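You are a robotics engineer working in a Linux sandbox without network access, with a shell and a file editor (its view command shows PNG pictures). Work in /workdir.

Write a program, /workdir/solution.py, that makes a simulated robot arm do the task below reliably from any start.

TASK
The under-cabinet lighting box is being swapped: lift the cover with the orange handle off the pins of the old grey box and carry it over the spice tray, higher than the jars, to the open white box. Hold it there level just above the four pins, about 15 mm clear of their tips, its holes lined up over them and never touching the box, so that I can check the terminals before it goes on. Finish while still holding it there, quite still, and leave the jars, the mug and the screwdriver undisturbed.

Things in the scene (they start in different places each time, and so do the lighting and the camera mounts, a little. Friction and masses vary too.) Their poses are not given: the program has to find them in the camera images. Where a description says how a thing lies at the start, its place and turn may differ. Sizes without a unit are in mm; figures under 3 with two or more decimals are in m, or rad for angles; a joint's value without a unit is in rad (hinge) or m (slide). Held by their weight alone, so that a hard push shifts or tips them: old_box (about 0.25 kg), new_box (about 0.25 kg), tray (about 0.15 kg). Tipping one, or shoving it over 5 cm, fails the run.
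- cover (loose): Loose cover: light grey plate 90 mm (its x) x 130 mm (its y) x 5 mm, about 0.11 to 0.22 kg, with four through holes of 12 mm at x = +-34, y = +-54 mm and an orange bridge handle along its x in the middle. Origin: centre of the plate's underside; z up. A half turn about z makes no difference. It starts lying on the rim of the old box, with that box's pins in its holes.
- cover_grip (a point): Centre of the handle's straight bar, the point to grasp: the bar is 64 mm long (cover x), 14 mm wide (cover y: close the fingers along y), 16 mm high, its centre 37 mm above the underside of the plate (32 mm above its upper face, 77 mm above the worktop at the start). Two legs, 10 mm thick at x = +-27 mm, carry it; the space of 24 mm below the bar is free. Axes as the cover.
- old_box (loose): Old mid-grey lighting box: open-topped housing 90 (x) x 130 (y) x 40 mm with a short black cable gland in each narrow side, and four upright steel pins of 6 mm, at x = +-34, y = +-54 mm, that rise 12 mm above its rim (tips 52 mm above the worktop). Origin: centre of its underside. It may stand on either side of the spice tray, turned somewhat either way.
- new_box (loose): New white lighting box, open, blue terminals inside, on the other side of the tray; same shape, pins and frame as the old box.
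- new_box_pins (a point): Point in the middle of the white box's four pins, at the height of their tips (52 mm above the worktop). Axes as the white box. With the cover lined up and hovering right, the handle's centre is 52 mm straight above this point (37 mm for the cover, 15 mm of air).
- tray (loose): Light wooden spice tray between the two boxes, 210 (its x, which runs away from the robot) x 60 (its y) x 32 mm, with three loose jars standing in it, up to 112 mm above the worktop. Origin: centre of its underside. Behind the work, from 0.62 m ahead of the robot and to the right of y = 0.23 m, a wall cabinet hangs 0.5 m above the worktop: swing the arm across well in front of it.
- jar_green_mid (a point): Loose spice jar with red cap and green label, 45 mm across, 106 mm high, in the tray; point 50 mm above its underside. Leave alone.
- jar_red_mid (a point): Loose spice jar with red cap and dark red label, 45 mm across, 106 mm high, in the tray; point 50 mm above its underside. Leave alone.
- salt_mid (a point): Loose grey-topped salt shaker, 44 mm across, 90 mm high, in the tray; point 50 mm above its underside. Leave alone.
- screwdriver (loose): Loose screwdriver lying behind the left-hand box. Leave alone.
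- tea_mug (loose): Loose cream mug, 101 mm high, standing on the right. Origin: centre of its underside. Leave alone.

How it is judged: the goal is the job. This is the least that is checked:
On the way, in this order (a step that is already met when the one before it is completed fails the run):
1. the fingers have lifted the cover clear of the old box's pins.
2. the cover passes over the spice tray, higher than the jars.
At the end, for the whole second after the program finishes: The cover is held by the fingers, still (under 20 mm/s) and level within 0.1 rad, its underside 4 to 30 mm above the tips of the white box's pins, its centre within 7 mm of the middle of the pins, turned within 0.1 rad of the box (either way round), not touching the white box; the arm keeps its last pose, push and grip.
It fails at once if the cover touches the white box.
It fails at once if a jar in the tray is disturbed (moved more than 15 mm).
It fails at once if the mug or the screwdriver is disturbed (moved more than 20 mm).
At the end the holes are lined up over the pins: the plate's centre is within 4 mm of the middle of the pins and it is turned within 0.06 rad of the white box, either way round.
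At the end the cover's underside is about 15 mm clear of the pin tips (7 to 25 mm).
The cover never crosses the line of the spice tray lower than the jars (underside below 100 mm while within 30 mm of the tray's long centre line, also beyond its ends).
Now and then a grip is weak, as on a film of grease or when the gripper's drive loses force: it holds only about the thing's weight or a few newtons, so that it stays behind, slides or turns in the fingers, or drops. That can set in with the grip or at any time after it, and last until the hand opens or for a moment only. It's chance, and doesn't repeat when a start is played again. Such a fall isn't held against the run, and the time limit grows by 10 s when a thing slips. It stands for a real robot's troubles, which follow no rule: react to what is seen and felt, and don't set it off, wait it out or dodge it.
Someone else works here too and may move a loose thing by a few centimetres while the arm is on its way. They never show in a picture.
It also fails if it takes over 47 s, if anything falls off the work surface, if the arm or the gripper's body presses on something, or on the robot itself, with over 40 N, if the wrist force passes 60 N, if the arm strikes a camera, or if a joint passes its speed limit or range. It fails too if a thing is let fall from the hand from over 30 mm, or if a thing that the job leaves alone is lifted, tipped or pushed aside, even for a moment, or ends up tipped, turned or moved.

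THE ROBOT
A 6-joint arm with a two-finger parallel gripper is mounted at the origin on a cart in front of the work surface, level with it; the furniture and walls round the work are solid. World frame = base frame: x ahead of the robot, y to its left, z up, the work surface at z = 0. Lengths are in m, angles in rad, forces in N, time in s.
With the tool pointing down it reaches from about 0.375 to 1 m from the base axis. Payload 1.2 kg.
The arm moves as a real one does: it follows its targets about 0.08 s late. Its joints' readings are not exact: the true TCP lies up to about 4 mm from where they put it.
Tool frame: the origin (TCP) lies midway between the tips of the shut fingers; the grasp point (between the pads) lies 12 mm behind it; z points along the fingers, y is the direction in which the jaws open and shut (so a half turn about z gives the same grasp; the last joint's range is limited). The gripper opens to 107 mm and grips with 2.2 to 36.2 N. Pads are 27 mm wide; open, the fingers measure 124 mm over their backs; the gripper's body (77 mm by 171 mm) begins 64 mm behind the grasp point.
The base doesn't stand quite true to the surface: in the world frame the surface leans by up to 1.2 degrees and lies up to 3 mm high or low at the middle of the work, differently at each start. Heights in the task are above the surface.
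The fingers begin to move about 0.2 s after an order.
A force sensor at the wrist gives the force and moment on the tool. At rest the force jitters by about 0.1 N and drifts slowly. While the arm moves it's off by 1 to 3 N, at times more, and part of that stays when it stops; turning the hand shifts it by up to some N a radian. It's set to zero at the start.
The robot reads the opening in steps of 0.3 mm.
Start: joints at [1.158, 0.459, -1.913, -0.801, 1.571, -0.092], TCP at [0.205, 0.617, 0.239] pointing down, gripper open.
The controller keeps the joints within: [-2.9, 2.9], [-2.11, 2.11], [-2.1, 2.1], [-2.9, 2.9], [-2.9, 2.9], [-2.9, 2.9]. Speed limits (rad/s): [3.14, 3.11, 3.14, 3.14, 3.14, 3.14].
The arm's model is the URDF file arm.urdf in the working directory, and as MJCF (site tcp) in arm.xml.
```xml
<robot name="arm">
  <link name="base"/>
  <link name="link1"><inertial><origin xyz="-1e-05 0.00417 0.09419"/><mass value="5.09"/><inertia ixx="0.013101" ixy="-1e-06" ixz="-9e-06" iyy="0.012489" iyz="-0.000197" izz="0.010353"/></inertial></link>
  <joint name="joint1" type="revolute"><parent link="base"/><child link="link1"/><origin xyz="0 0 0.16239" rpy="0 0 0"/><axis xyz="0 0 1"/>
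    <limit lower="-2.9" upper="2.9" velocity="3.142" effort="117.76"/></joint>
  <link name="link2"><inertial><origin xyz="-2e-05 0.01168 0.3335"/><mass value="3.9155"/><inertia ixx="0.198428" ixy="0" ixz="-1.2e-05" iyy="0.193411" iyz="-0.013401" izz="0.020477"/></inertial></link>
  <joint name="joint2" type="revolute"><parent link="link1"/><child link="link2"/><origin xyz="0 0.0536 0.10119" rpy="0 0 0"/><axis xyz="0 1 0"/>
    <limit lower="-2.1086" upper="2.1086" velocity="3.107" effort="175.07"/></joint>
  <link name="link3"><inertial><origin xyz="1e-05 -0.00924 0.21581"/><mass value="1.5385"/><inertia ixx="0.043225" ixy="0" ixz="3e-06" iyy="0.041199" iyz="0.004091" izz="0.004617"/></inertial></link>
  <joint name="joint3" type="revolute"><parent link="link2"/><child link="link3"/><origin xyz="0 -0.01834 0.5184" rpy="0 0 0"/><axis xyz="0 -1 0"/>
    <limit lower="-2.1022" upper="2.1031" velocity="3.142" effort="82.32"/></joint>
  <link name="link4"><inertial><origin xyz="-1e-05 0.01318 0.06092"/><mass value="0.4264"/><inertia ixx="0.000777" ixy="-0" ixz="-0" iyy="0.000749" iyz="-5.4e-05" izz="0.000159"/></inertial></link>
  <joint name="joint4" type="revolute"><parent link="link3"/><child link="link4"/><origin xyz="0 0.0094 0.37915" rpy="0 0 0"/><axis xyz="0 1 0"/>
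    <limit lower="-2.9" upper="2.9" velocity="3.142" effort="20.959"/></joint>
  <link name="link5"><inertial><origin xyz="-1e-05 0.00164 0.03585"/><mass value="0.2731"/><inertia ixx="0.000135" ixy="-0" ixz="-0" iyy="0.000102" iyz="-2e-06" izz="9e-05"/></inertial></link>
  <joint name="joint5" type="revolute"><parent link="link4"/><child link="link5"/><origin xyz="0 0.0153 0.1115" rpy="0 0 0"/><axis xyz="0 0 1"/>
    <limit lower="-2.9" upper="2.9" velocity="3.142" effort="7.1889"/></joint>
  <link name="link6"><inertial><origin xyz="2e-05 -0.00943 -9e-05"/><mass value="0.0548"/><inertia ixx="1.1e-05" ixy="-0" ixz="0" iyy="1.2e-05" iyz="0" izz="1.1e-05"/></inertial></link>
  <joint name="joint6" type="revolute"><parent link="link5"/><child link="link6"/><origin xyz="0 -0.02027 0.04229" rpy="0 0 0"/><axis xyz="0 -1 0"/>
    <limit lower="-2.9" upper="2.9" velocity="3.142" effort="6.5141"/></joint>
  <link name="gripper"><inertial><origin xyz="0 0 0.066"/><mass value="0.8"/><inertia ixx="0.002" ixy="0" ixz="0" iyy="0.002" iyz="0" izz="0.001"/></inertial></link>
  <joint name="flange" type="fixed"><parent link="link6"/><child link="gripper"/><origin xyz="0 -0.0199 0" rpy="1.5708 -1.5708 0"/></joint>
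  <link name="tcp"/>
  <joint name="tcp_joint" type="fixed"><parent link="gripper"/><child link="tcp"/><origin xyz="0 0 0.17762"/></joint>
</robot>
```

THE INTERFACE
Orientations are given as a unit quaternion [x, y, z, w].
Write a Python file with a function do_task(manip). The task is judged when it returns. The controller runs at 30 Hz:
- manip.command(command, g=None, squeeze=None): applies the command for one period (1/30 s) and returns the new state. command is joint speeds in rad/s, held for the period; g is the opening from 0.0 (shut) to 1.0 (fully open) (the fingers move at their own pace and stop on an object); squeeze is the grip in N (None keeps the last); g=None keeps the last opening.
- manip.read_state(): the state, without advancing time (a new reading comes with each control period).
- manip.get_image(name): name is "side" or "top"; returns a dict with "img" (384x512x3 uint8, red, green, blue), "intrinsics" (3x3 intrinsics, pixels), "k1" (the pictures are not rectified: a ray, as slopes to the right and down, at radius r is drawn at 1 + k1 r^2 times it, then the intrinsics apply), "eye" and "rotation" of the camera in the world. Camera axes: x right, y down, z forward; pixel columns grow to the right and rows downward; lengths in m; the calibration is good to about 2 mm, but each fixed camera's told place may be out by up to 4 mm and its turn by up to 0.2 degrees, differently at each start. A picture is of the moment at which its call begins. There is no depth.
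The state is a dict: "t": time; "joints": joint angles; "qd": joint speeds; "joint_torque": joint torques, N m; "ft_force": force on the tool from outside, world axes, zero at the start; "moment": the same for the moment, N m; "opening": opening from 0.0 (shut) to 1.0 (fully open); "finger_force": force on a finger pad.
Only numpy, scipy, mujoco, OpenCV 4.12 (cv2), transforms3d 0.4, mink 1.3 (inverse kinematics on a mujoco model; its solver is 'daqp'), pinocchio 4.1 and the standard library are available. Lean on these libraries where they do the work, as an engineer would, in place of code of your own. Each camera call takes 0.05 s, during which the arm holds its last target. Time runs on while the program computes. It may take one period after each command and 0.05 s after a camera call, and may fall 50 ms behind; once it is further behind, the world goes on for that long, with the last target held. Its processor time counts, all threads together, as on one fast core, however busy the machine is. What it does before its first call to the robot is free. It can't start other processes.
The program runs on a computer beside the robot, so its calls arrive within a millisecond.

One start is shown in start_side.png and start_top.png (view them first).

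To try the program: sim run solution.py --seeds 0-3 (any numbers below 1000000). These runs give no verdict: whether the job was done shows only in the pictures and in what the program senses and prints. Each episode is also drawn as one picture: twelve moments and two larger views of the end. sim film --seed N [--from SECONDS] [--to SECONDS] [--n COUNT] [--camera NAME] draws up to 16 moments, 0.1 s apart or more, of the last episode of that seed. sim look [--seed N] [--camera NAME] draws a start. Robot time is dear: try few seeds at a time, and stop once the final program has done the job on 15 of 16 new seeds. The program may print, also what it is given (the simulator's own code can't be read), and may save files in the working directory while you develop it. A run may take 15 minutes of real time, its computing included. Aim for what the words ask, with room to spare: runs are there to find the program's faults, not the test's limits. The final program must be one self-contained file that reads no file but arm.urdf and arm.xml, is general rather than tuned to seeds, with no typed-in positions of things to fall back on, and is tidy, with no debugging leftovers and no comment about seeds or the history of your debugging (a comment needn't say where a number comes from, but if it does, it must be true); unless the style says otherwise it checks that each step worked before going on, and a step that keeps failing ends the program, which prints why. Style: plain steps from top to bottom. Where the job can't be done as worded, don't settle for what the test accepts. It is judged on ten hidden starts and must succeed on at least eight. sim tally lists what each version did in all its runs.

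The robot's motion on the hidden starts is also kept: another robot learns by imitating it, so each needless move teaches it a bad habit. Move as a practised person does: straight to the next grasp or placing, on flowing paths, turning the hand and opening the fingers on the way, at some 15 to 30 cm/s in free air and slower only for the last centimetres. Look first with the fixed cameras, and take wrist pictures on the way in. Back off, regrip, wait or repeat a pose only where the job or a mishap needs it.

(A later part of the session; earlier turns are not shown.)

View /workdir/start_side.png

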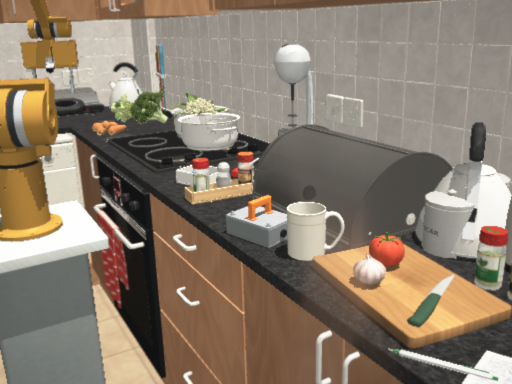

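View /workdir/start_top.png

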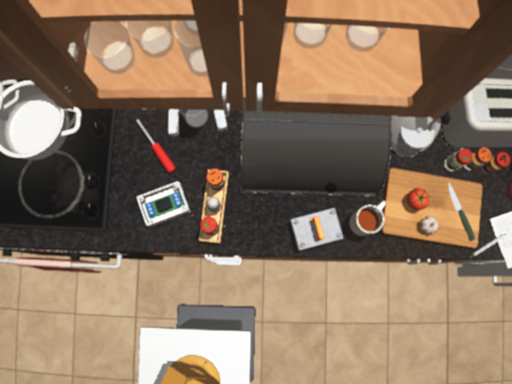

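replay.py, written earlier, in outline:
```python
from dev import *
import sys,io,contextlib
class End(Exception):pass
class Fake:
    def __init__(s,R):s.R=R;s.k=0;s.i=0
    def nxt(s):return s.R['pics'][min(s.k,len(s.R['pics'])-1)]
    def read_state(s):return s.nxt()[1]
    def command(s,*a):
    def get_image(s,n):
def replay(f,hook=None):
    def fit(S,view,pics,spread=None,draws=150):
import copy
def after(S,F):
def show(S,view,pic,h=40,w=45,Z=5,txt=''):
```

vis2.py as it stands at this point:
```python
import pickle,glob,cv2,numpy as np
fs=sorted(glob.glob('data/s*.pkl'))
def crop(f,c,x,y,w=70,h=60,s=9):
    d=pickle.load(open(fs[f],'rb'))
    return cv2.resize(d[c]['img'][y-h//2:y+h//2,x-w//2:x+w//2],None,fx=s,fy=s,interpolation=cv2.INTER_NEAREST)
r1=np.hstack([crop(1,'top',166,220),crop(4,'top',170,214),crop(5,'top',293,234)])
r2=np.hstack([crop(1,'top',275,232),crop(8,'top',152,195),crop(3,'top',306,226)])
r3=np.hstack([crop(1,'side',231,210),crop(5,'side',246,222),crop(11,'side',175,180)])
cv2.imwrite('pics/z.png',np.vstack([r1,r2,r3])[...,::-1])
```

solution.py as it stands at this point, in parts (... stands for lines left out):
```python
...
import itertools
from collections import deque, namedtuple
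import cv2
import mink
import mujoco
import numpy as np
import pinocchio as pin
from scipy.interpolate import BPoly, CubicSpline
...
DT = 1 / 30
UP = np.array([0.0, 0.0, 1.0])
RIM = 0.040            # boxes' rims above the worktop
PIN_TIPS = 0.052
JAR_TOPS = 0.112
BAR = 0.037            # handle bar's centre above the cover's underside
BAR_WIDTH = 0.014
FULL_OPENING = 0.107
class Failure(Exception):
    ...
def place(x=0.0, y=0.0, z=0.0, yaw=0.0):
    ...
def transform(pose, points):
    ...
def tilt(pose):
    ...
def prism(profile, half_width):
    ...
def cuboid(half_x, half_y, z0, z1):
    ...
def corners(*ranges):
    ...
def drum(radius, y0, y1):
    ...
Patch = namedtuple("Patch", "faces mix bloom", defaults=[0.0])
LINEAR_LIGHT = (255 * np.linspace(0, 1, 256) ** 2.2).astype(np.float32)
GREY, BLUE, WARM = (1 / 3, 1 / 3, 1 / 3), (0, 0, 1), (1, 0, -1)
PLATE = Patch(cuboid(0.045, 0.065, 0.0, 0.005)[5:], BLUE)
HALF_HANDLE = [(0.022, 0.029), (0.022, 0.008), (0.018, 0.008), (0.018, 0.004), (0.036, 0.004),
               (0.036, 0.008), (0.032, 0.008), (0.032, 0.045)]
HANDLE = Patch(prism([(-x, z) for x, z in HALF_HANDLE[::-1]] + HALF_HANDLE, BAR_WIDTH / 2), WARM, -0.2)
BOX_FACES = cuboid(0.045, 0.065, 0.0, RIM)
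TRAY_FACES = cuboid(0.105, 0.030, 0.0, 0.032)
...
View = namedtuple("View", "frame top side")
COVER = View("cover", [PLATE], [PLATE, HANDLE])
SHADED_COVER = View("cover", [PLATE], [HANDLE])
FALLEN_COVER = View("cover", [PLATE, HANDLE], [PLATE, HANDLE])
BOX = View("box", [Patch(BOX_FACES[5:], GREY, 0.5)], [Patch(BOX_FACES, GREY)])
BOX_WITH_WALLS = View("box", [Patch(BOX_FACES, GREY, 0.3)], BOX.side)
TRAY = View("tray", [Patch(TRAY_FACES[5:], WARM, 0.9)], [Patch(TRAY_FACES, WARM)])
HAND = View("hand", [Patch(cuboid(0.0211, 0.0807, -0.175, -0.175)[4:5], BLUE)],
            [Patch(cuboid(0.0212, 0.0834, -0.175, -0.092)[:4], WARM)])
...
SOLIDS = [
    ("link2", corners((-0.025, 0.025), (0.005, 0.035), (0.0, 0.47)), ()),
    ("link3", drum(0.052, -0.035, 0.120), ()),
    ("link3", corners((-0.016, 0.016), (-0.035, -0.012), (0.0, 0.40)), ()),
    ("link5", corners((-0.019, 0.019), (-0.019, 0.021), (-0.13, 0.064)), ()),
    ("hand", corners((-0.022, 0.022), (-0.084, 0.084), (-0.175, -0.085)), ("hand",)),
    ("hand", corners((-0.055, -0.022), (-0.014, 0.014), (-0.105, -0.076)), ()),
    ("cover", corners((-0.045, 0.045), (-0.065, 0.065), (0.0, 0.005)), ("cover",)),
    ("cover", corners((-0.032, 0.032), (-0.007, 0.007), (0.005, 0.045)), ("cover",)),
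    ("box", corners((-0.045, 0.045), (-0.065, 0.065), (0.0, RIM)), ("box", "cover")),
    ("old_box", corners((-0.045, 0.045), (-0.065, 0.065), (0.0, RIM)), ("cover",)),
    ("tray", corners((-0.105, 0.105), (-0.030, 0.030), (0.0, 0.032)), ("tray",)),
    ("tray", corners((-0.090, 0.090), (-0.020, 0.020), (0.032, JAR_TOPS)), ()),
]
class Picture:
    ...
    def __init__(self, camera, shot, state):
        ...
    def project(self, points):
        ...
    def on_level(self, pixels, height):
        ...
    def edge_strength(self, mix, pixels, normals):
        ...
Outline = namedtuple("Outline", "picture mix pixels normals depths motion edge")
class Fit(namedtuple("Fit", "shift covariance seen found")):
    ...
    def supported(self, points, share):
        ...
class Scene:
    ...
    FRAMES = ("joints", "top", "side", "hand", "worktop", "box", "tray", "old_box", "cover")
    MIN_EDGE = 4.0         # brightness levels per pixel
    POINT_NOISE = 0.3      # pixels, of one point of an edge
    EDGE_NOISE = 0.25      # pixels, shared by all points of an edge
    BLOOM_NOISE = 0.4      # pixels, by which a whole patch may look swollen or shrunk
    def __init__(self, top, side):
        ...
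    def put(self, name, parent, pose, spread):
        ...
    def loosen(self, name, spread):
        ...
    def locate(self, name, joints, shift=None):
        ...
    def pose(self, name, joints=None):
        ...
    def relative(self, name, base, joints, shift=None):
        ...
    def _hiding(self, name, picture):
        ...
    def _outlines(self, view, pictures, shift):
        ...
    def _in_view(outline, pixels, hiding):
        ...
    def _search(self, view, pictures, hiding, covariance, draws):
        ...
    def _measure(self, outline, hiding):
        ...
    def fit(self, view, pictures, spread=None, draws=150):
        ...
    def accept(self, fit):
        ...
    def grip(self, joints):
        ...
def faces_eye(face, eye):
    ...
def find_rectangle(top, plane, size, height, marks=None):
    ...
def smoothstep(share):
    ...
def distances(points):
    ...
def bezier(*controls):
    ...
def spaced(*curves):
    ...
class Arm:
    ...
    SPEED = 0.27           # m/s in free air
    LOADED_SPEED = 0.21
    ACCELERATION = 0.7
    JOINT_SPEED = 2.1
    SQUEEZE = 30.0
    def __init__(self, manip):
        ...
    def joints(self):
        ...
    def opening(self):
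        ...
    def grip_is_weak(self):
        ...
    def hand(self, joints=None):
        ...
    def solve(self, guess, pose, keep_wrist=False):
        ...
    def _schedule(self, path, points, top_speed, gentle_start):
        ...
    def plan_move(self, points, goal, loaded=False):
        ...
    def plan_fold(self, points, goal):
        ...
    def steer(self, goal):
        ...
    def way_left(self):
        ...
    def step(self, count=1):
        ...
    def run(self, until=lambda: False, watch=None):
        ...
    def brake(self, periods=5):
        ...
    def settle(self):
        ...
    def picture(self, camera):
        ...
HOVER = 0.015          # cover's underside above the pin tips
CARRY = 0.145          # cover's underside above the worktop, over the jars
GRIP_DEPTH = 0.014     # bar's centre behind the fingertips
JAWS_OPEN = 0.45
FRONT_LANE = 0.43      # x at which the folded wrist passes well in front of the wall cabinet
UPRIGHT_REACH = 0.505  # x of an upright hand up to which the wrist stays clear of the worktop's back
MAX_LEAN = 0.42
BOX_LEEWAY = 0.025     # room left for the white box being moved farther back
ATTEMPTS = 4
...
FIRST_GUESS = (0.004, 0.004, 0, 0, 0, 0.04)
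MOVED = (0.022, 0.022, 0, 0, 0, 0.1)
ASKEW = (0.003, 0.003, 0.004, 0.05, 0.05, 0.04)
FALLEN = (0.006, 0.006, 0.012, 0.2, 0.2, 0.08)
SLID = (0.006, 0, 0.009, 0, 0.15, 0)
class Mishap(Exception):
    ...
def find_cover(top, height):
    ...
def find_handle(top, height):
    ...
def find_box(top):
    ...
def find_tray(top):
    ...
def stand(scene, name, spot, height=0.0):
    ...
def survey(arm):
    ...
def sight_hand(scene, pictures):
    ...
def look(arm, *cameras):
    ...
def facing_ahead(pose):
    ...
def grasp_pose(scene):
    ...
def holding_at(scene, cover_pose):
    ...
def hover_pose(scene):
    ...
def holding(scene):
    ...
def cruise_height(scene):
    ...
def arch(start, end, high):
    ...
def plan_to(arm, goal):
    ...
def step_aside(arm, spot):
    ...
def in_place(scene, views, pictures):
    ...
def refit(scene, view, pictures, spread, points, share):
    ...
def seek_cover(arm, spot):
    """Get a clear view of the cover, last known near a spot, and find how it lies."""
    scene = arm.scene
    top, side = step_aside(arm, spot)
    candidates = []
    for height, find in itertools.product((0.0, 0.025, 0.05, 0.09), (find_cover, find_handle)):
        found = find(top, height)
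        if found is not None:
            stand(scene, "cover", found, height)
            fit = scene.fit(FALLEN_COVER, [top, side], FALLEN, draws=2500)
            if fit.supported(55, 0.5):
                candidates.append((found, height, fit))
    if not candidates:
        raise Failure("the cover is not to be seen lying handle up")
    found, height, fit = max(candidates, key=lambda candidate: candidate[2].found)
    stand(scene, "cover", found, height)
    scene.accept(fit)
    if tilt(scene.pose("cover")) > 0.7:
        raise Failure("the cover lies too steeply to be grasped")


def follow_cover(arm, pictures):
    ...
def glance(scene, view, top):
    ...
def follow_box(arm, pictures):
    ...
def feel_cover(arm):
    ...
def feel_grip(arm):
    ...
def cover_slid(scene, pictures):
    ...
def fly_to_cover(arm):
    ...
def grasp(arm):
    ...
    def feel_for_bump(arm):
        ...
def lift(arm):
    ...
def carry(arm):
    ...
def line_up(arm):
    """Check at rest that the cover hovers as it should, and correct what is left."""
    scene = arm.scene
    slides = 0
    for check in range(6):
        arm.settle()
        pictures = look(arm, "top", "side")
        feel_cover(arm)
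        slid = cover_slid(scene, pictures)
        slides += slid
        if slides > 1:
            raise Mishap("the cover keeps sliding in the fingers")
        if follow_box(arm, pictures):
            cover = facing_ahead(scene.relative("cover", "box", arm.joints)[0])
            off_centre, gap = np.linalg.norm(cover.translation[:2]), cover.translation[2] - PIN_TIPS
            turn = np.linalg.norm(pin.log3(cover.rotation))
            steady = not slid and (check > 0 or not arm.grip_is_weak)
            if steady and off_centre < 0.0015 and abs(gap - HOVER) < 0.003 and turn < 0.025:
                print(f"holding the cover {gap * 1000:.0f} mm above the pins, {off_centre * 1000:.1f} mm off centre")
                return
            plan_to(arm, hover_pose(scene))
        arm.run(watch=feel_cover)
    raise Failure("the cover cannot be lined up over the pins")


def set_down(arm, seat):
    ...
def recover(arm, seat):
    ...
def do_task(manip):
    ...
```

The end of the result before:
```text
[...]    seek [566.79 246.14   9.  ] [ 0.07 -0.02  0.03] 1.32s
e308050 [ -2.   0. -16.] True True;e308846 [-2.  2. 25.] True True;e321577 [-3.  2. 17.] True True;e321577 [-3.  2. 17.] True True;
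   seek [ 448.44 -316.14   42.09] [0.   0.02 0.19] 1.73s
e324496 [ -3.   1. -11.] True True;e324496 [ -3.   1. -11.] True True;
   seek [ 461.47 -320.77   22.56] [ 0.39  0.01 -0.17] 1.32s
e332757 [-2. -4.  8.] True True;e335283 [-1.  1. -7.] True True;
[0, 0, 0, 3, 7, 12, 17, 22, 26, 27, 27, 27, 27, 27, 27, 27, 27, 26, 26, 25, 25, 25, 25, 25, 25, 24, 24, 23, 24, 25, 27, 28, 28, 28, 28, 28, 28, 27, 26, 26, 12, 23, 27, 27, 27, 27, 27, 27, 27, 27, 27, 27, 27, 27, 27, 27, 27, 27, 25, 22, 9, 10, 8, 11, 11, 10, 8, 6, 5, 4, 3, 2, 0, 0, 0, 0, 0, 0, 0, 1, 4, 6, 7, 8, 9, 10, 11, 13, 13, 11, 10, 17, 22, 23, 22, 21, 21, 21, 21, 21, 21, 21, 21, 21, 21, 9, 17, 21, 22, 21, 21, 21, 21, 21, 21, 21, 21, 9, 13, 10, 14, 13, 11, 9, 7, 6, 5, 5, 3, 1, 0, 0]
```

```bash
cd /workdir; python - <<'E'
s=open('solution.py').read()
s=s.replace('''    for height, find in itertools.product((0.0, 0.025, 0.05, 0.09), (find_cover, find_handle)):
        found = find(top, height)
''','''    for height in (0.0, 0.025, 0.05, 0.09):
        found = find_cover(top, height) or find_handle(top, height)
''')
open('solution.py','w').write(s)
E
cat > t15.py <<'E'
from replay import *
A=[];L=[]
for f in sorted(glob.glob('rec/e*')):
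    tops=[];last=[];g=io.StringIO()
    def hook(k,S,view,pics,spread,F):
        if view.frame=='hand' and holding(S) and pics[0].camera=='top':tops.append(pics[0])
        if view.frame=='hand':last.append(pics[0])
    with contextlib.redirect_stdout(g):S=replay(f,hook)
    if 'holding the' not in g.getvalue() or 'again' in g.getvalue():continue
    out=[]
    for p in tops:
        F=S.fit(SHADED_COVER,[p],[.003,.003,0,0,0,0],draws=0);sd=np.sqrt(np.diag(F.covariance)[48:50]);e=F.shift[48:50]*1e3*np.sign(S.pose('cover',p.joints).rotation[0,0])
        if F.found>=8:
            e[sd>.0016]=np.nan;y=S.pose('cover',p.joints).translation[1];out.append('y%+.2f %s'%(y,e.round(1)));A.append([y,*e])
    T,M=S.relative('cover','box',last[-1].joints);M=place(*T.translation).inverse().action@M
    print(f[4:11],'sigma',(np.sqrt(np.diag(M@S.covariance@M.T))[[0,1,2,5]]*1e3).round(1),out)
    p=last[-1];c=p.project(transform(S.relative('box','side',None)[0],np.array([0,0,.055]))).astype(int);Z=6
    im=cv2.resize(p.image[c[1]-28:c[1]+28,c[0]-36:c[0]+36],None,fx=Z,fy=Z,interpolation=cv2.INTER_CUBIC)
    for u in p.project(transform(S.relative('box','side',None)[0],corners((-.045,.045),(-.065,.065),(RIM,.067,.072)))):cv2.circle(im,tuple(((u-c+[36,28]+.5)*Z).astype(int)),2,(0,255,0),-1)
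    L.append(im)
A=np.array(A);print('mean',np.nanmean(A,0)[1:],'sd',np.nanstd(A,0)[1:],'max',np.nanmax(abs(A),0)[1:],np.isfinite(A).sum(0));grid(L[:12],4,'pics/z.png')
E
python t15.py
```

View /workdir/pics/z.png

```bash
cd /workdir; cat solution.py; awk 'length>115' solution.py
```

```text
e263944 sigma [0.8 0.9 0.6 4.8] ['y-0.10 [ 0.6 -0.3]', 'y-0.10 [ 0.7 -1.1]']
e280407 sigma [0.6 0.9 0.6 4.4] ['y+0.14 [ 0.4 -0.4]', 'y-0.09 [ 0.2 -0.3]']
e280534 sigma [0.7 0.8 0.5 4.7] ['y+0.17 [ 1.4 -0.6]', 'y-0.03 [ 0.5 -0.6]']
e281322 sigma [0.7 0.9 0.6 4.5] ['y+0.15 [ 1.2 -0.6]', 'y-0.08 [0.3 0.4]']
e284490 sigma [0.9 0.8 0.8 4.9] ['y-0.08 [ 0.7 -2.2]', 'y+0.07 [-0.  -1.3]', 'y+0.09 [ 0.8 -1.6]']
e296239 sigma [0.9 0.8 0.5 4.7] ['y+0.13 [-0.5 -0.7]', 'y-0.09 [ 0.1 -0.4]', 'y-0.30 [-0.4 -0.7]', 'y-0.14 [-0.   0.4]', 'y-0.32 [-0.8 -1.2]', 'y-0.35 [-1.1 -0.8]']
e301582 sigma [0.8 0.9 0.7 4.8] ['y-0.02 [ 0.5 -1.9]', 'y+0.13 [ 0.5 -1.6]', 'y+0.37 [ 0.3 -0.7]', 'y+0.20 [ 0.2 -0.5]', 'y+0.18 [-1.2 -0.5]']
e306561 sigma [0.6 0.9 0.6 4.4] ['y+0.09 [-0.3 -0.1]', 'y-0.10 [-0.1 -0.1]']
e308050 sigma [0.6 1.2 0.5 5.3] ['y+0.16 [-1.3 -0.9]', 'y-0.05 [-0.2 -0.8]', 'y+0.08 [ 0.6 -1.1]']
e308846 sigma [0.8 0.9 0.7 4.7] ['y-0.07 [ 0.5 -0.2]', 'y+0.10 [-0.3  0.2]']
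e321577 sigma [0.7 1.  0.7 4.6] ['y-0.11 [-0.4 -0.3]', 'y+0.07 [-0.7 -0. ]', 'y+0.11 [-1.9  nan]']
e324496 sigma [0.7 0.9 0.7 4.7] ['y-0.05 [0.5 0.6]', 'y+0.12 [-2.9  nan]']
e332757 sigma [0.7 0.9 0.6 4.6] ['y+0.09 [ 0.6 -0. ]', 'y-0.06 [ 1.1 -0.3]']
mean [-0.02 -0.6 ] sd [0.87 0.63] max [2.95 2.18] [36 36 34]
```

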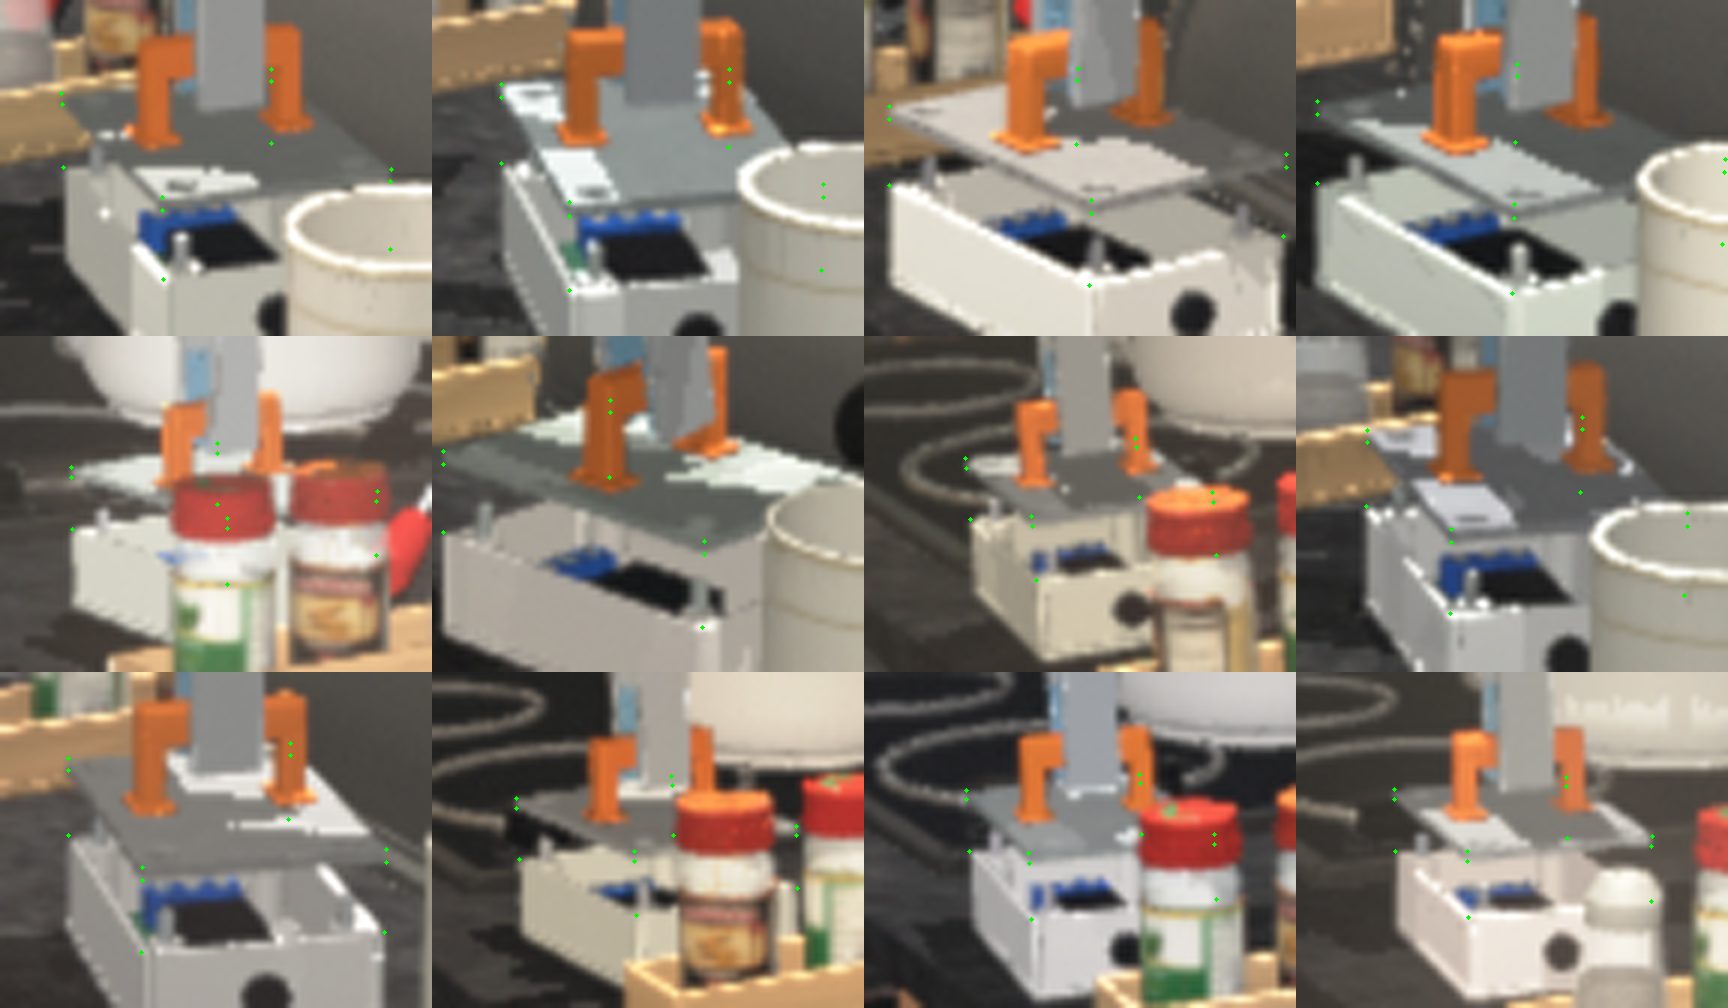

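```text
"""Carry the lighting box's cover over the spice tray and hold it above the white box's pins.

The cameras, the joint readings and the worktop are each a few millimetres off, more than the
job allows. So one Kalman filter (Scene) estimates all these errors together with the poses of
the things, by fitting outline models of the things and of the gripper's body to the pictures.
"""
import itertools
from collections import deque, namedtuple

import cv2
import mink
import mujoco
import numpy as np
import pinocchio as pin
from scipy.interpolate import BPoly, CubicSpline

cv2.setNumThreads(1)

DT = 1 / 30
UP = np.array([0.0, 0.0, 1.0])

RIM = 0.040            # boxes' rims above the worktop
PIN_TIPS = 0.052
JAR_TOPS = 0.112
BAR = 0.037            # handle bar's centre above the cover's underside
BAR_WIDTH = 0.014
FULL_OPENING = 0.107


class Failure(Exception):
    """The job cannot go on; the message says why."""


def place(x=0.0, y=0.0, z=0.0, yaw=0.0):
    return pin.SE3(pin.utils.rotate("z", float(yaw)), np.array([x, y, z], float))


def transform(pose, points):
    return points @ pose.rotation.T + pose.translation


def tilt(pose):
    return np.arccos(np.clip(pose.rotation[2, 2], -1, 1))


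# ---------------------------------------------------------------- what things look like

def prism(profile, half_width):
    """Faces of an anticlockwise (x, z) profile drawn out along y, wound about their outward normals."""
    near = [(x, -half_width, z) for x, z in profile]
    far = [(x, half_width, z) for x, z in profile]
    return [near, far[::-1]] + [[near[i], near[i - 1], far[i - 1], far[i]] for i in range(len(profile))]


def cuboid(half_x, half_y, z0, z1):
    """Faces of a cuboid: the four walls, the bottom, the top."""
    faces = prism([(-half_x, z0), (half_x, z0), (half_x, z1), (-half_x, z1)], half_y)
    return [faces[i] for i in (0, 1, 2, 4, 3, 5)]


def corners(*ranges):
    return np.array(list(itertools.product(*ranges)))


def drum(radius, y0, y1):
    return np.array([(radius * np.cos(a), y, radius * np.sin(a))
                     for a in np.linspace(0, 2 * np.pi, 13) for y in (y0, y1)])


# A patch is a set of faces that is brighter than its surroundings in one mix of red, green, blue;
# it looks `bloom` pixels larger all round than it is.
Patch = namedtuple("Patch", "faces mix bloom", defaults=[0.0])
LINEAR_LIGHT = (255 * np.linspace(0, 1, 256) ** 2.2).astype(np.float32)
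GREY, BLUE, WARM = (1 / 3, 1 / 3, 1 / 3), (0, 0, 1), (1, 0, -1)

PLATE = Patch(cuboid(0.045, 0.065, 0.0, 0.005)[5:], BLUE)
HALF_HANDLE = [(0.022, 0.029), (0.022, 0.008), (0.018, 0.008), (0.018, 0.004), (0.036, 0.004),
               (0.036, 0.008), (0.032, 0.008), (0.032, 0.045)]
HANDLE = Patch(prism([(-x, z) for x, z in HALF_HANDLE[::-1]] + HALF_HANDLE, BAR_WIDTH / 2), WARM, -0.2)
BOX_FACES = cuboid(0.045, 0.065, 0.0, RIM)
TRAY_FACES = cuboid(0.105, 0.030, 0.0, 0.032)

# A view is a frame and the patches to fit to it, by camera.
View = namedtuple("View", "frame top side")
COVER = View("cover", [PLATE], [PLATE, HANDLE])
SHADED_COVER = View("cover", [PLATE], [HANDLE])
FALLEN_COVER = View("cover", [PLATE, HANDLE], [PLATE, HANDLE])
BOX = View("box", [Patch(BOX_FACES[5:], GREY, 0.5)], [Patch(BOX_FACES, GREY)])
BOX_WITH_WALLS = View("box", [Patch(BOX_FACES, GREY, 0.3)], BOX.side)
TRAY = View("tray", [Patch(TRAY_FACES[5:], WARM, 0.9)], [Patch(TRAY_FACES, WARM)])
HAND = View("hand", [Patch(cuboid(0.0211, 0.0807, -0.175, -0.175)[4:5], BLUE)],
            [Patch(cuboid(0.0212, 0.0834, -0.175, -0.092)[:4], WARM)])

# Solids that can hide a thing: (frame, corner points, things it is not taken to hide).
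SOLIDS = [
    ("link2", corners((-0.025, 0.025), (0.005, 0.035), (0.0, 0.47)), ()),
    ("link3", drum(0.052, -0.035, 0.120), ()),
    ("link3", corners((-0.016, 0.016), (-0.035, -0.012), (0.0, 0.40)), ()),
    ("link5", corners((-0.019, 0.019), (-0.019, 0.021), (-0.13, 0.064)), ()),
    ("hand", corners((-0.022, 0.022), (-0.084, 0.084), (-0.175, -0.085)), ("hand",)),
    ("hand", corners((-0.055, -0.022), (-0.014, 0.014), (-0.105, -0.076)), ()),
    ("cover", corners((-0.045, 0.045), (-0.065, 0.065), (0.0, 0.005)), ("cover",)),
    ("cover", corners((-0.032, 0.032), (-0.007, 0.007), (0.005, 0.045)), ("cover",)),
    ("box", corners((-0.045, 0.045), (-0.065, 0.065), (0.0, RIM)), ("box", "cover")),
    ("old_box", corners((-0.045, 0.045), (-0.065, 0.065), (0.0, RIM)), ("cover",)),
    ("tray", corners((-0.105, 0.105), (-0.030, 0.030), (0.0, 0.032)), ("tray",)),
    ("tray", corners((-0.090, 0.090), (-0.020, 0.020), (0.032, JAR_TOPS)), ()),
]


class Picture:
    """One camera picture, with the arm's readings at that moment."""

    def __init__(self, camera, shot, state):
        self.camera = camera
        self.image = shot["img"]
        self.intrinsics = np.asarray(shot["intrinsics"])
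        self.k1 = shot["k1"]
        self.told_pose = pin.XYZQUATToSE3(np.r_[shot["eye"], shot["rotation"]])
        self.joints = np.array(state["joints"])
        self.opening = state["opening"] * FULL_OPENING
        self._slopes = {}

    def project(self, points):
        """Pixels of points given in the camera's frame."""
        rays = points[..., :2] / points[..., 2:]
        rays = rays * (1 + self.k1 * (rays ** 2).sum(-1, keepdims=True))
        return rays @ self.intrinsics[:2, :2].T + self.intrinsics[:2, 2]

    def on_level(self, pixels, height):
        """World (x, y) at which the pixels' rays meet a level plane."""
        slopes = cv2.undistortPoints(pixels.astype(float).reshape(-1, 1, 2), self.intrinsics,
                                     np.array([self.k1, 0, 0, 0]))[:, 0]
        rays = np.c_[slopes, np.ones(len(slopes))] @ self.told_pose.rotation.T
        eye = self.told_pose.translation
        return eye[:2] + rays[:, :2] * (height - eye[2]) / rays[:, 2:]

    def edge_strength(self, mix, pixels, normals):
        """Fall of brightness per pixel along the normals, at pixels of shape (m, n, 2); 0 if askew."""
        if mix not in self._slopes:
            weights = np.array([mix], np.float32)
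            if mix == WARM:    # the pictures carry colour at half resolution
                plane = cv2.GaussianBlur(cv2.transform(self.image.astype(np.float32), weights), (5, 5), 0.8)
            else:
                plane = cv2.transform(cv2.LUT(self.image, LINEAR_LIGHT), weights)
            self._slopes[mix] = cv2.merge([cv2.Sobel(plane, -1, 1, 0), cv2.Sobel(plane, -1, 0, 1)]) / 8
        slope = cv2.remap(self._slopes[mix], pixels.astype(np.float32), None, cv2.INTER_CUBIC)
        across = -(slope[..., 0] * normals[:, 0] + slope[..., 1] * normals[:, 1])
        along = slope[..., 0] * normals[:, 1] - slope[..., 1] * normals[:, 0]
        return np.where(np.abs(along) < 0.6 * across, across, 0.0)


# ---------------------------------------------------------------- where things are

Outline = namedtuple("Outline", "picture mix pixels normals depths motion edge")


class Fit(namedtuple("Fit", "shift covariance seen found")):
    """A proposed update, with the number of outline points in view and of those found on an edge."""

    def supported(self, points, share):
        return self.found >= max(points, share * self.seen)


class Scene:
    """Error-state Kalman filter over a tree of frames, six numbers for each, and the joints' offsets."""

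    FRAMES = ("joints", "top", "side", "hand", "worktop", "box", "tray", "old_box", "cover")
    MIN_EDGE = 4.0         # brightness levels per pixel
    POINT_NOISE = 0.3      # pixels, of one point of an edge
    EDGE_NOISE = 0.25      # pixels, shared by all points of an edge
    BLOOM_NOISE = 0.4      # pixels, by which a whole patch may look swollen or shrunk

    def __init__(self, top, side):
        self.robot = pin.buildModelFromUrdf("arm.urdf")
        self.robot_data = self.robot.createData()
        self.random = np.random.default_rng(0)
        self.slots = {name: slice(6 * i, 6 * i + 6) for i, name in enumerate(self.FRAMES)}
        self.covariance = np.zeros((6 * len(self.FRAMES),) * 2)
        self.parents, self.local = {}, {}
        self.offsets = np.zeros(6)
        self.box_confirmed = False    # a clear view has refuted what a half-hidden one suggested
        self.loosen("joints", [0.002] * 6)
        for picture in (top, side):
            self.put(picture.camera, None, picture.told_pose, [0.002] * 3 + [0.0018] * 3)
        self.put("hand", "tcp", place(), [0.0005] * 3 + [0.002] * 3)
        self.put("worktop", None, place(x=0.5), [0, 0, 0.002, 0.011, 0.011, 0])

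    def put(self, name, parent, pose, spread):
        """(Re)start a frame's estimate, at a pose in its parent, forgetting what was known of it."""
        self.parents[name], self.local[name] = parent, pose
        self.covariance[self.slots[name]] = self.covariance[:, self.slots[name]] = 0
        self.loosen(name, spread)

    def loosen(self, name, spread):
        self.covariance[self.slots[name], self.slots[name]] += np.diag(np.square(spread))

    def locate(self, name, joints, shift=None):
        """World pose of a frame, and the matrix that maps a shift of the state to its world twist."""
        size = len(self.covariance)
        shift = np.zeros(size) if shift is None else shift
        if name is None:
            return place(), np.zeros((6, size))
        if name not in self.slots:
            frame, motion = self.robot.getFrameId(name), np.zeros((6, size))
            angles = joints + self.offsets + shift[self.slots["joints"]]
            motion[:, self.slots["joints"]] = pin.computeFrameJacobian(
                self.robot, self.robot_data, angles, frame, pin.WORLD)
            return pin.updateFramePlacement(self.robot, self.robot_data, frame).copy(), motion
        pose, motion = self.locate(self.parents[name], joints, shift)
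        pose = pose * self.local[name] * pin.exp6(shift[self.slots[name]])
        motion[:, self.slots[name]] = pose.action
        return pose, motion

    def pose(self, name, joints=None):
        return self.locate(name, joints)[0]

    def relative(self, name, base, joints, shift=None):
        """Pose of a frame in another, and the map from a shift of the state to its twist there."""
        pose, motion = self.locate(name, joints, shift)
        base_pose, base_motion = self.locate(base, joints, shift)
        return base_pose.inverse() * pose, base_pose.inverse().action @ (motion - base_motion)

    def _hiding(self, name, picture):
        """Image of the distance to the nearest solid that may hide the thing."""
        solids = [(frame, points) for frame, points, spared in SOLIDS if name not in spared]
        for side in (-1, 1):
            inner = side * picture.opening / 2
            solids.append(("hand", corners((-0.012, 0.012), (inner, inner + side * 0.008), (-0.08, 0.0))))
        solids = [transform(self.relative(frame, picture.camera, picture.joints)[0], points)
                  for frame, points in solids]
        distance = np.full(picture.image.shape[:2], np.inf, np.float32)
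        for points in sorted(solids, key=lambda points: -points[:, 2].mean()):
            if (np.abs(points[:, :2]) < 1.2 * points[:, 2:]).all():
                hull = cv2.convexHull(np.round(picture.project(points)).astype(np.int32))
                cv2.fillConvexPoly(distance, hull, float(points[:, 2].mean()))
        return cv2.erode(distance, np.ones((3, 3), np.uint8))

    def _outlines(self, view, pictures, shift):
        """Points along the outline of each of the thing's patches, as each picture should show them."""
        for picture in pictures:
            pose, motion = self.relative(view.frame, picture.camera, picture.joints, shift)
            eye = pose.inverse().translation
            for patch in getattr(view, picture.camera):
                edges = [(face[i - 1], face[i]) for face in patch.faces if faces_eye(face, eye)
                         for i in range(len(face))]
                ends = np.array([(a, b) for a, b in edges if (b, a) not in edges]).reshape(-1, 2, 3)
                ends = transform(pose, ends)
                spans = np.diff(picture.project(ends), axis=1)[:, 0]
                lengths = np.linalg.norm(spans, axis=1)
                marks = [(i, at / length) for i, length in enumerate(lengths) if length > 3.5
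                         for at in np.linspace(1.5, length - 1.5, int(length / 2))]
                if not marks:
                    continue
                edge, share = (np.array(column) for column in zip(*marks))
                points = ends[edge, 0] + share[:, None] * (ends[edge, 1] - ends[edge, 0])
                normals = (spans[edge] / lengths[edge, None])[:, ::-1] * [-1, 1]
                pixels = picture.project(points)
                per_metre = (picture.project(points[:, None] + 1e-5 * np.eye(3)) - pixels[:, None]) / 1e-5
                per_metre = per_metre.transpose(0, 2, 1)
                per_twist = np.concatenate([per_metre, np.cross(points[:, None], per_metre)], axis=2)
                yield Outline(picture, patch.mix, pixels + patch.bloom * normals, normals, points[:, 2],
                              per_twist @ motion, edge)

    @staticmethod
    def _in_view(outline, pixels, hiding):
        distance = cv2.remap(hiding[outline.picture], pixels.astype(np.float32), None, cv2.INTER_NEAREST)
        return distance > outline.depths

    def _search(self, view, pictures, hiding, covariance, draws):
        """The likely shift of the state that lays the outlines best onto edges, by random search."""
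        outlines = list(self._outlines(view, pictures, None))
        variances, axes = np.linalg.eigh(covariance)
        root = axes * np.sqrt(variances.clip(0))
        motion = np.concatenate([outline.motion.reshape(-1, len(root)) for outline in outlines]) @ root
        root = root @ np.linalg.eigh(motion.T @ motion)[1][:, -7:]
        best = np.zeros(7)
        for reach, count in ((1.2, draws), (0.3, draws // 3), (0.1, 60)):
            trials = np.vstack([best, best + reach * self.random.normal(size=(count, 7))])
            score = -0.5 * (trials ** 2).sum(axis=1)
            for outline in outlines:
                moves = trials @ (outline.motion @ root).reshape(-1, 7).T
                pixels = outline.pixels + moves.reshape(len(trials), -1, 2)
                strength = outline.picture.edge_strength(outline.mix, pixels, outline.normals)
                merit = strength / (strength + 3 * self.MIN_EDGE) - 0.15
                score += (merit * self._in_view(outline, pixels, hiding)).sum(axis=1)
            best = trials[score.argmax()]
        return root @ best

    def _measure(self, outline, hiding):
        """For each point: whether it is in view, and the way to the edge along its normal (nan: none)."""
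        steps = np.linspace(-2, 2, 17)
        pixels = outline.pixels + steps[:, None, None] * outline.normals
        strength = outline.picture.edge_strength(outline.mix, pixels, outline.normals)
< truncated lines 295-613 >
        if fit.supported(6, 0.5):
            scene.accept(fit)
    return scene


def sight_hand(scene, pictures):
    """Tie the joint readings to the cameras, from the gripper's body where it shows."""
    scene.loosen("hand", [0.0002] * 3 + [0.0005] * 3)
    for picture in pictures:
        fit = scene.fit(HAND, [picture])
        if fit.supported(14, 0.5):
            scene.accept(fit)


def look(arm, *cameras):
    """Take pictures without stopping, and sight the hand in them."""
    pictures = []
    for camera in cameras:
        arm.step(2 if pictures else 0)
        pictures.append(arm.picture(camera))
        sight_hand(arm.scene, pictures[-1:])
    return pictures


def facing_ahead(pose):
    """Of a pose and its half turn about z, the one whose x axis points away from the robot."""
    return pose if pose.rotation[0, 0] >= 0 else pose * place(yaw=np.pi)


def grasp_pose(scene):
    """Pose of the hand astride the handle, leaning back as far as the farther of its two stops needs.

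    The folded wrist sticks out 0.2 m beyond an upright hand, towards the things at the back of the worktop.
    """
    cover = facing_ahead(scene.pose("cover"))
    farthest = max(cover.translation[0], scene.pose("box").translation[0] + BOX_LEEWAY)
    lean = np.clip((farthest - UPRIGHT_REACH) / 0.2, 0, MAX_LEAN)
    righting = pin.exp3(0.5 * np.cross(cover.rotation[:, 2], UP))    # a fallen cover's tilt is met half way
    axes = righting @ cover.rotation @ pin.utils.rotate("y", np.pi - lean)
    return pin.SE3(axes, cover.act(BAR * UP)) * place(z=GRIP_DEPTH)


def holding_at(scene, cover_pose):
    """Pose of the hand that puts the held cover at a pose, either way round."""
    poses = [cover_pose * place(yaw=yaw) * scene.local["cover"].inverse() for yaw in (0, np.pi)]
    return min(poses, key=lambda pose: pose.rotation[0, 0])


def hover_pose(scene):
    return holding_at(scene, scene.pose("box") * place(z=PIN_TIPS + HOVER))


def holding(scene):
    return scene.parents["cover"] == "hand"


def cruise_height(scene):
    """Height of the fingertips at which they, and the cover if they hold it, pass well over the jars."""
    underside = scene.local["cover"].inverse().translation[2] if holding(scene) else BAR - GRIP_DEPTH
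    return scene.pose("tray").translation[2] + CARRY + underside


def arch(start, end, high):
    """Points that rise from start, cross at a height, drawn in from the wall cabinet, and sink to end."""
    middle = np.r_[min((start[0] + end[0]) / 2, FRONT_LANE + 0.05), (start[1] + end[1]) / 2, high]
    halves = []
    for foot in (start, end):
        clear = foot + UP * np.clip(high - foot[2] - 0.07, 0, 0.03)
        halves.append(np.vstack([foot, bezier(clear,
                                              0.3 * clear + 0.7 * np.r_[foot[:2], high],
                                              [(foot[0] + middle[0]) / 2, foot[1], high],
                                              [middle[0], 0.6 * foot[1] + 0.4 * middle[1], high],
                                              middle)]))
    return spaced(halves[0], halves[1][::-1])


def plan_to(arm, goal):
    """Plan the way to a pose of the hand: straight if very near, a low hop if near, else an arch."""
    start, end = arm.hand().translation, goal.translation
    way = np.linalg.norm((end - start)[:2])
    if way < 0.008:
        points = spaced(start, end)
    elif way < 0.07:
        above = end + 0.028 * UP
        high = max(start[2], above[2] + 0.010)
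        points = spaced(bezier(start, np.r_[start[:2], high], np.r_[above[:2], high], above), end)
    else:
        points = arch(start, end, cruise_height(arm.scene))
    arm.plan_move(points, goal, loaded=holding(arm.scene))


def step_aside(arm, spot):
    """Move to the left of a spot, from where the arm does not hide it from the top camera, and look."""
    aside = np.array([min(spot[0], FRONT_LANE + 0.04), min(spot[1] + 0.2, 0.38), cruise_height(arm.scene)])
    plan_to(arm, pin.SE3(arm.hand().rotation, aside))
    arm.run(watch=feel_cover if holding(arm.scene) else None)
    return look(arm, "top", "side")


def in_place(scene, views, pictures):
    """False if the pictures show that a standing thing, in any of its looks, is not where it was."""
    here = max((scene.fit(view, pictures, draws=0) for view in views), key=lambda fit: fit.found)
    if here.supported(40, 0.88):
        return True
    there = scene.fit(views[0], pictures, MOVED, draws=2500)
    apart = np.linalg.norm(there.shift[scene.slots[views[0].frame]][:2]) > 0.007
    if apart and there.supported(here.found + 8, 0.5):
        return False
    return here.seen < 8 or here.supported(0, 0.7) or (not apart and there.found >= 25)


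def refit(scene, view, pictures, spread, points, share):
    """Search the pictures for a thing that has moved, and take its new pose if it is well supported."""
    fit = scene.fit(view, pictures, spread, draws=5000)
    if fit.supported(points, share):
        scene.accept(fit)
    return fit.supported(points, share)


def seek_cover(arm, spot):
    """Get a clear view of the cover, last known near a spot, and find how it lies."""
    scene = arm.scene
    top, side = step_aside(arm, spot)
    candidates = []
    for height in (0.0, 0.025, 0.05, 0.09):
        found = find_cover(top, height) or find_handle(top, height)
        if found is not None:
            stand(scene, "cover", found, height)
            fit = scene.fit(FALLEN_COVER, [top, side], FALLEN, draws=2500)
            if fit.supported(55, 0.5):
                candidates.append((found, height, fit))
    if not candidates:
        raise Failure("the cover is not to be seen lying handle up")
    found, height, fit = max(candidates, key=lambda candidate: candidate[2].found)
    stand(scene, "cover", found, height)
    scene.accept(fit)
    if tilt(scene.pose("cover")) > 0.7:
        raise Failure("the cover lies too steeply to be grasped")


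def follow_cover(arm, pictures):
    """Keep the plan aimed at the cover; False if it had been moved, so that the way is a new one."""
    scene = arm.scene
    if in_place(scene, [SHADED_COVER], pictures):
        arm.steer(grasp_pose(scene))
        return True
    print("the cover is not where it was")
    arm.brake()
    if not refit(scene, SHADED_COVER, pictures, MOVED, 22, 0.6):
        seek_cover(arm, scene.pose("cover").translation)
    plan_to(arm, grasp_pose(scene))
    return False


def glance(scene, view, top):
    """Follow a thing that has been moved, if the top picture happens to show all of it."""
    here = scene.fit(view, [top], draws=0)
    if here.seen >= 50 and not here.supported(0, 0.8) and refit(scene, view, [top], MOVED, 58, 0.85):
        print(f"the {view.frame} has been moved; following it")


def follow_box(arm, pictures):
    """Keep the plan aimed at the white box; False if it had been moved, so that the way is a new one."""
    scene = arm.scene
    if not (scene.box_confirmed or in_place(scene, [BOX, BOX_WITH_WALLS], pictures)):
        print("the white box is not where it was")
        arm.brake()
        believed = scene.pose("box").translation
        if not refit(scene, BOX, pictures, MOVED, 82, 0.9):
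            top, _ = step_aside(arm, believed)
            if not refit(scene, BOX, [top], MOVED, 50, 0.7):
                raise Failure("the white box is not to be found")
        scene.box_confirmed = np.linalg.norm(scene.pose("box").translation - believed) < 0.005
        plan_to(arm, hover_pose(scene))
        return False
    arm.steer(hover_pose(scene))
    return True


def feel_cover(arm):
    if arm.opening < 0.004:
        raise Mishap("the cover slipped out of the fingers")


def feel_grip(arm):
    """While the way back is still short, a grip that has gone weak is reason to take hold anew."""
    feel_cover(arm)
    if arm.grip_is_weak:
        raise Mishap("the grip went weak")


def cover_slid(scene, pictures):
    """Update the cover's pose in the fingers from the side picture; True if it has slid or turned."""
    sides = [picture for picture in pictures if picture.camera == "side"]
    scene.loosen("cover", [0.0003, 0, 0.0003, 0, 0.005, 0])
    firm = scene.fit(SHADED_COVER, sides, draws=0)
    loose = scene.fit(SHADED_COVER, sides, SLID, draws=2000)
    x, _, z, _, pitch, _ = np.abs(loose.shift[scene.slots["cover"]])
    if (max(x, z) > 0.0025 or pitch > 0.07) and loose.supported(max(firm.found + 4, 10), 0.55):
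        scene.accept(loose)
        return True
    if firm.supported(6, 0.4):
        scene.accept(firm)
    elif firm.seen >= 12:
        raise Mishap("the handle is not seen where the fingers should hold it")
    return False


def fly_to_cover(arm):
    """Swing in from the start, folding the wrist, and glance at the cover when passing the tray."""
    goal = grasp_pose(arm.scene)
    start, above = arm.hand().translation, goal.translation + 0.05 * UP
    high = cruise_height(arm.scene) + 0.02
    arm.jaws = JAWS_OPEN
    arm.plan_fold(spaced(bezier(start, [FRONT_LANE - 0.03, start[1] - 0.07, high + 0.02],
                                [FRONT_LANE + 0.04, start[1] - 0.22, high], [FRONT_LANE, above[1] + 0.03, high],
                                above + 0.06 * UP, above), goal.translation), goal)
    tray = arm.scene.pose("tray").translation
    if above[1] < tray[1]:
        arm.run(until=lambda: arm.hand().translation[1] < tray[1] + 0.09)
        glance(arm.scene, COVER, *look(arm, "top"))
        arm.steer(grasp_pose(arm.scene))


def grasp(arm):
    """Check the cover once more from just above it, sink astride its handle and close the fingers."""
    for _ in range(ATTEMPTS):
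        arm.run(until=lambda: arm.way_left() < 0.07)
        if follow_cover(arm, look(arm, "top", "side")):
            break
    else:
        raise Failure("the cover does not stay in one place")

    free = np.array(arm.state["ft_force"])

    def feel_for_bump(arm):
        if arm.state["ft_force"][2] - free[2] > 8:
            plan_to(arm, place(z=0.015) * arm.hand())
            arm.run()
            raise Mishap("the fingers met something on the way down")

    arm.run(until=lambda: len(arm.plan) <= 4, watch=feel_for_bump)
    arm.jaws = 0.0
    for _ in range(30):
        before = arm.opening
        arm.step()
        if not arm.plan and arm.opening < 0.03 and abs(arm.opening - before) < 0.0005:
            break
    if abs(arm.opening - BAR_WIDTH) > 0.003:
        raise Mishap(f"the fingers closed to {arm.opening * 1000:.0f} mm, not on the handle")
    if arm.grip_is_weak:
        raise Mishap("the fingers grip too weakly")
    arm.scene.grip(arm.joints)


def lift(arm):
    """Lift the cover off the pins, as the start of the carry, and see that it came along unslid."""
    floor = arm.hand().translation[2]
    plan_to(arm, hover_pose(arm.scene))
    arm.run(until=lambda: arm.hand().translation[2] > floor + 0.05, watch=feel_grip)
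    pictures = look(arm, "side", "top")
    feel_grip(arm)
    if cover_slid(arm.scene, pictures):
        raise Mishap("the cover slid in the fingers")
    glance(arm.scene, BOX, pictures[1])
    arm.steer(hover_pose(arm.scene))


def carry(arm):
    """Carry the cover over the tray and down to the white box, looking at both on the way."""
    scene = arm.scene
    half_way = 0.55 * arm.way_left()
    arm.run(until=lambda: arm.way_left() < half_way, watch=feel_grip)
    glance(scene, BOX, *look(arm, "top"))
    arm.steer(hover_pose(scene))
    for _ in range(ATTEMPTS):
        arm.run(until=lambda: arm.way_left() < 0.075, watch=feel_cover)
        pictures = look(arm, "top", "side")
        feel_cover(arm)
        if cover_slid(scene, pictures):
            print("the cover has slid in the fingers; allowing for it")
        if follow_box(arm, pictures):
            arm.run(watch=feel_cover)
            return
    raise Failure("the white box does not stay in one place")


def line_up(arm):
    """Check at rest that the cover hovers as it should, and correct what is left."""
    scene = arm.scene
    slides = 0
    for check in range(6):
        arm.settle()
        pictures = look(arm, "top", "side")
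        feel_cover(arm)
        slid = cover_slid(scene, pictures)
        slides += slid
        if slides > 1:
            raise Mishap("the cover keeps sliding in the fingers")
        if follow_box(arm, pictures):
            cover = facing_ahead(scene.relative("cover", "box", arm.joints)[0])
            off_centre, gap = np.linalg.norm(cover.translation[:2]), cover.translation[2] - PIN_TIPS
            turn = np.linalg.norm(pin.log3(cover.rotation))
            steady = not slid and (check > 0 or not arm.grip_is_weak)
            if steady and off_centre < 0.0015 and abs(gap - HOVER) < 0.003 and turn < 0.025:
                print(f"holding the cover {gap * 1000:.0f} mm above the pins, {off_centre * 1000:.1f} mm off centre")
                return
            plan_to(arm, hover_pose(scene))
        arm.run(watch=feel_cover)
    raise Failure("the cover cannot be lined up over the pins")


def set_down(arm, seat):
    """Lower the held cover to where it was picked up, stopping if it meets something sooner."""
    plan_to(arm, holding_at(arm.scene, seat * place(z=0.003)))
    arm.run(until=lambda: arm.way_left() < 0.025 or arm.opening < 0.004)
    free = arm.state["ft_force"][2]
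    arm.run(until=lambda: arm.state["ft_force"][2] - free > 5 or arm.opening < 0.004)
    arm.brake(2)


def recover(arm, seat):
    """After a mishap: put the cover back if it is still held, let go, find it and plan a new grasp."""
    scene = arm.scene
    arm.brake()
    if holding(scene) and arm.opening > 0.004:
        set_down(arm, seat)
    arm.jaws = JAWS_OPEN
    arm.step(14)
    scene.put("cover", "worktop", scene.pose("worktop").inverse() * seat, [0] * 6)
    here = arm.hand().translation
    if (np.linalg.norm((here - seat.translation)[:2]) > 0.05
            or not refit(scene, SHADED_COVER, look(arm, "top", "side"), ASKEW, 15, 0.55)):
        seek_cover(arm, here)
    plan_to(arm, grasp_pose(scene))


def do_task(manip):
    arm = Arm(manip)
    try:
        scene = survey(arm)
        fly_to_cover(arm)
        for _ in range(ATTEMPTS):
            seat = None
            try:
                grasp(arm)
                seat = scene.pose("cover", arm.joints)
                lift(arm)
                carry(arm)
                line_up(arm)
                return
            except Mishap as mishap:
                print(f"{mishap}; trying again")
                recover(arm, scene.pose("cover") if seat is None else seat)
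        raise Failure(f"the cover was not held securely in {ATTEMPTS} attempts")
    except Failure as failure:
        arm.brake()
        print(f"giving up: {failure}")
        pick = (peaks * np.sqrt(middle) * np.exp(-steps[1:-1, None] ** 2 / 3)).argmax(axis=0), np.arange(peaks.shape[1])
                print(f"holding the cover {gap * 1000:.0f} mm above the pins, {off_centre * 1000:.1f} mm off centre")
```

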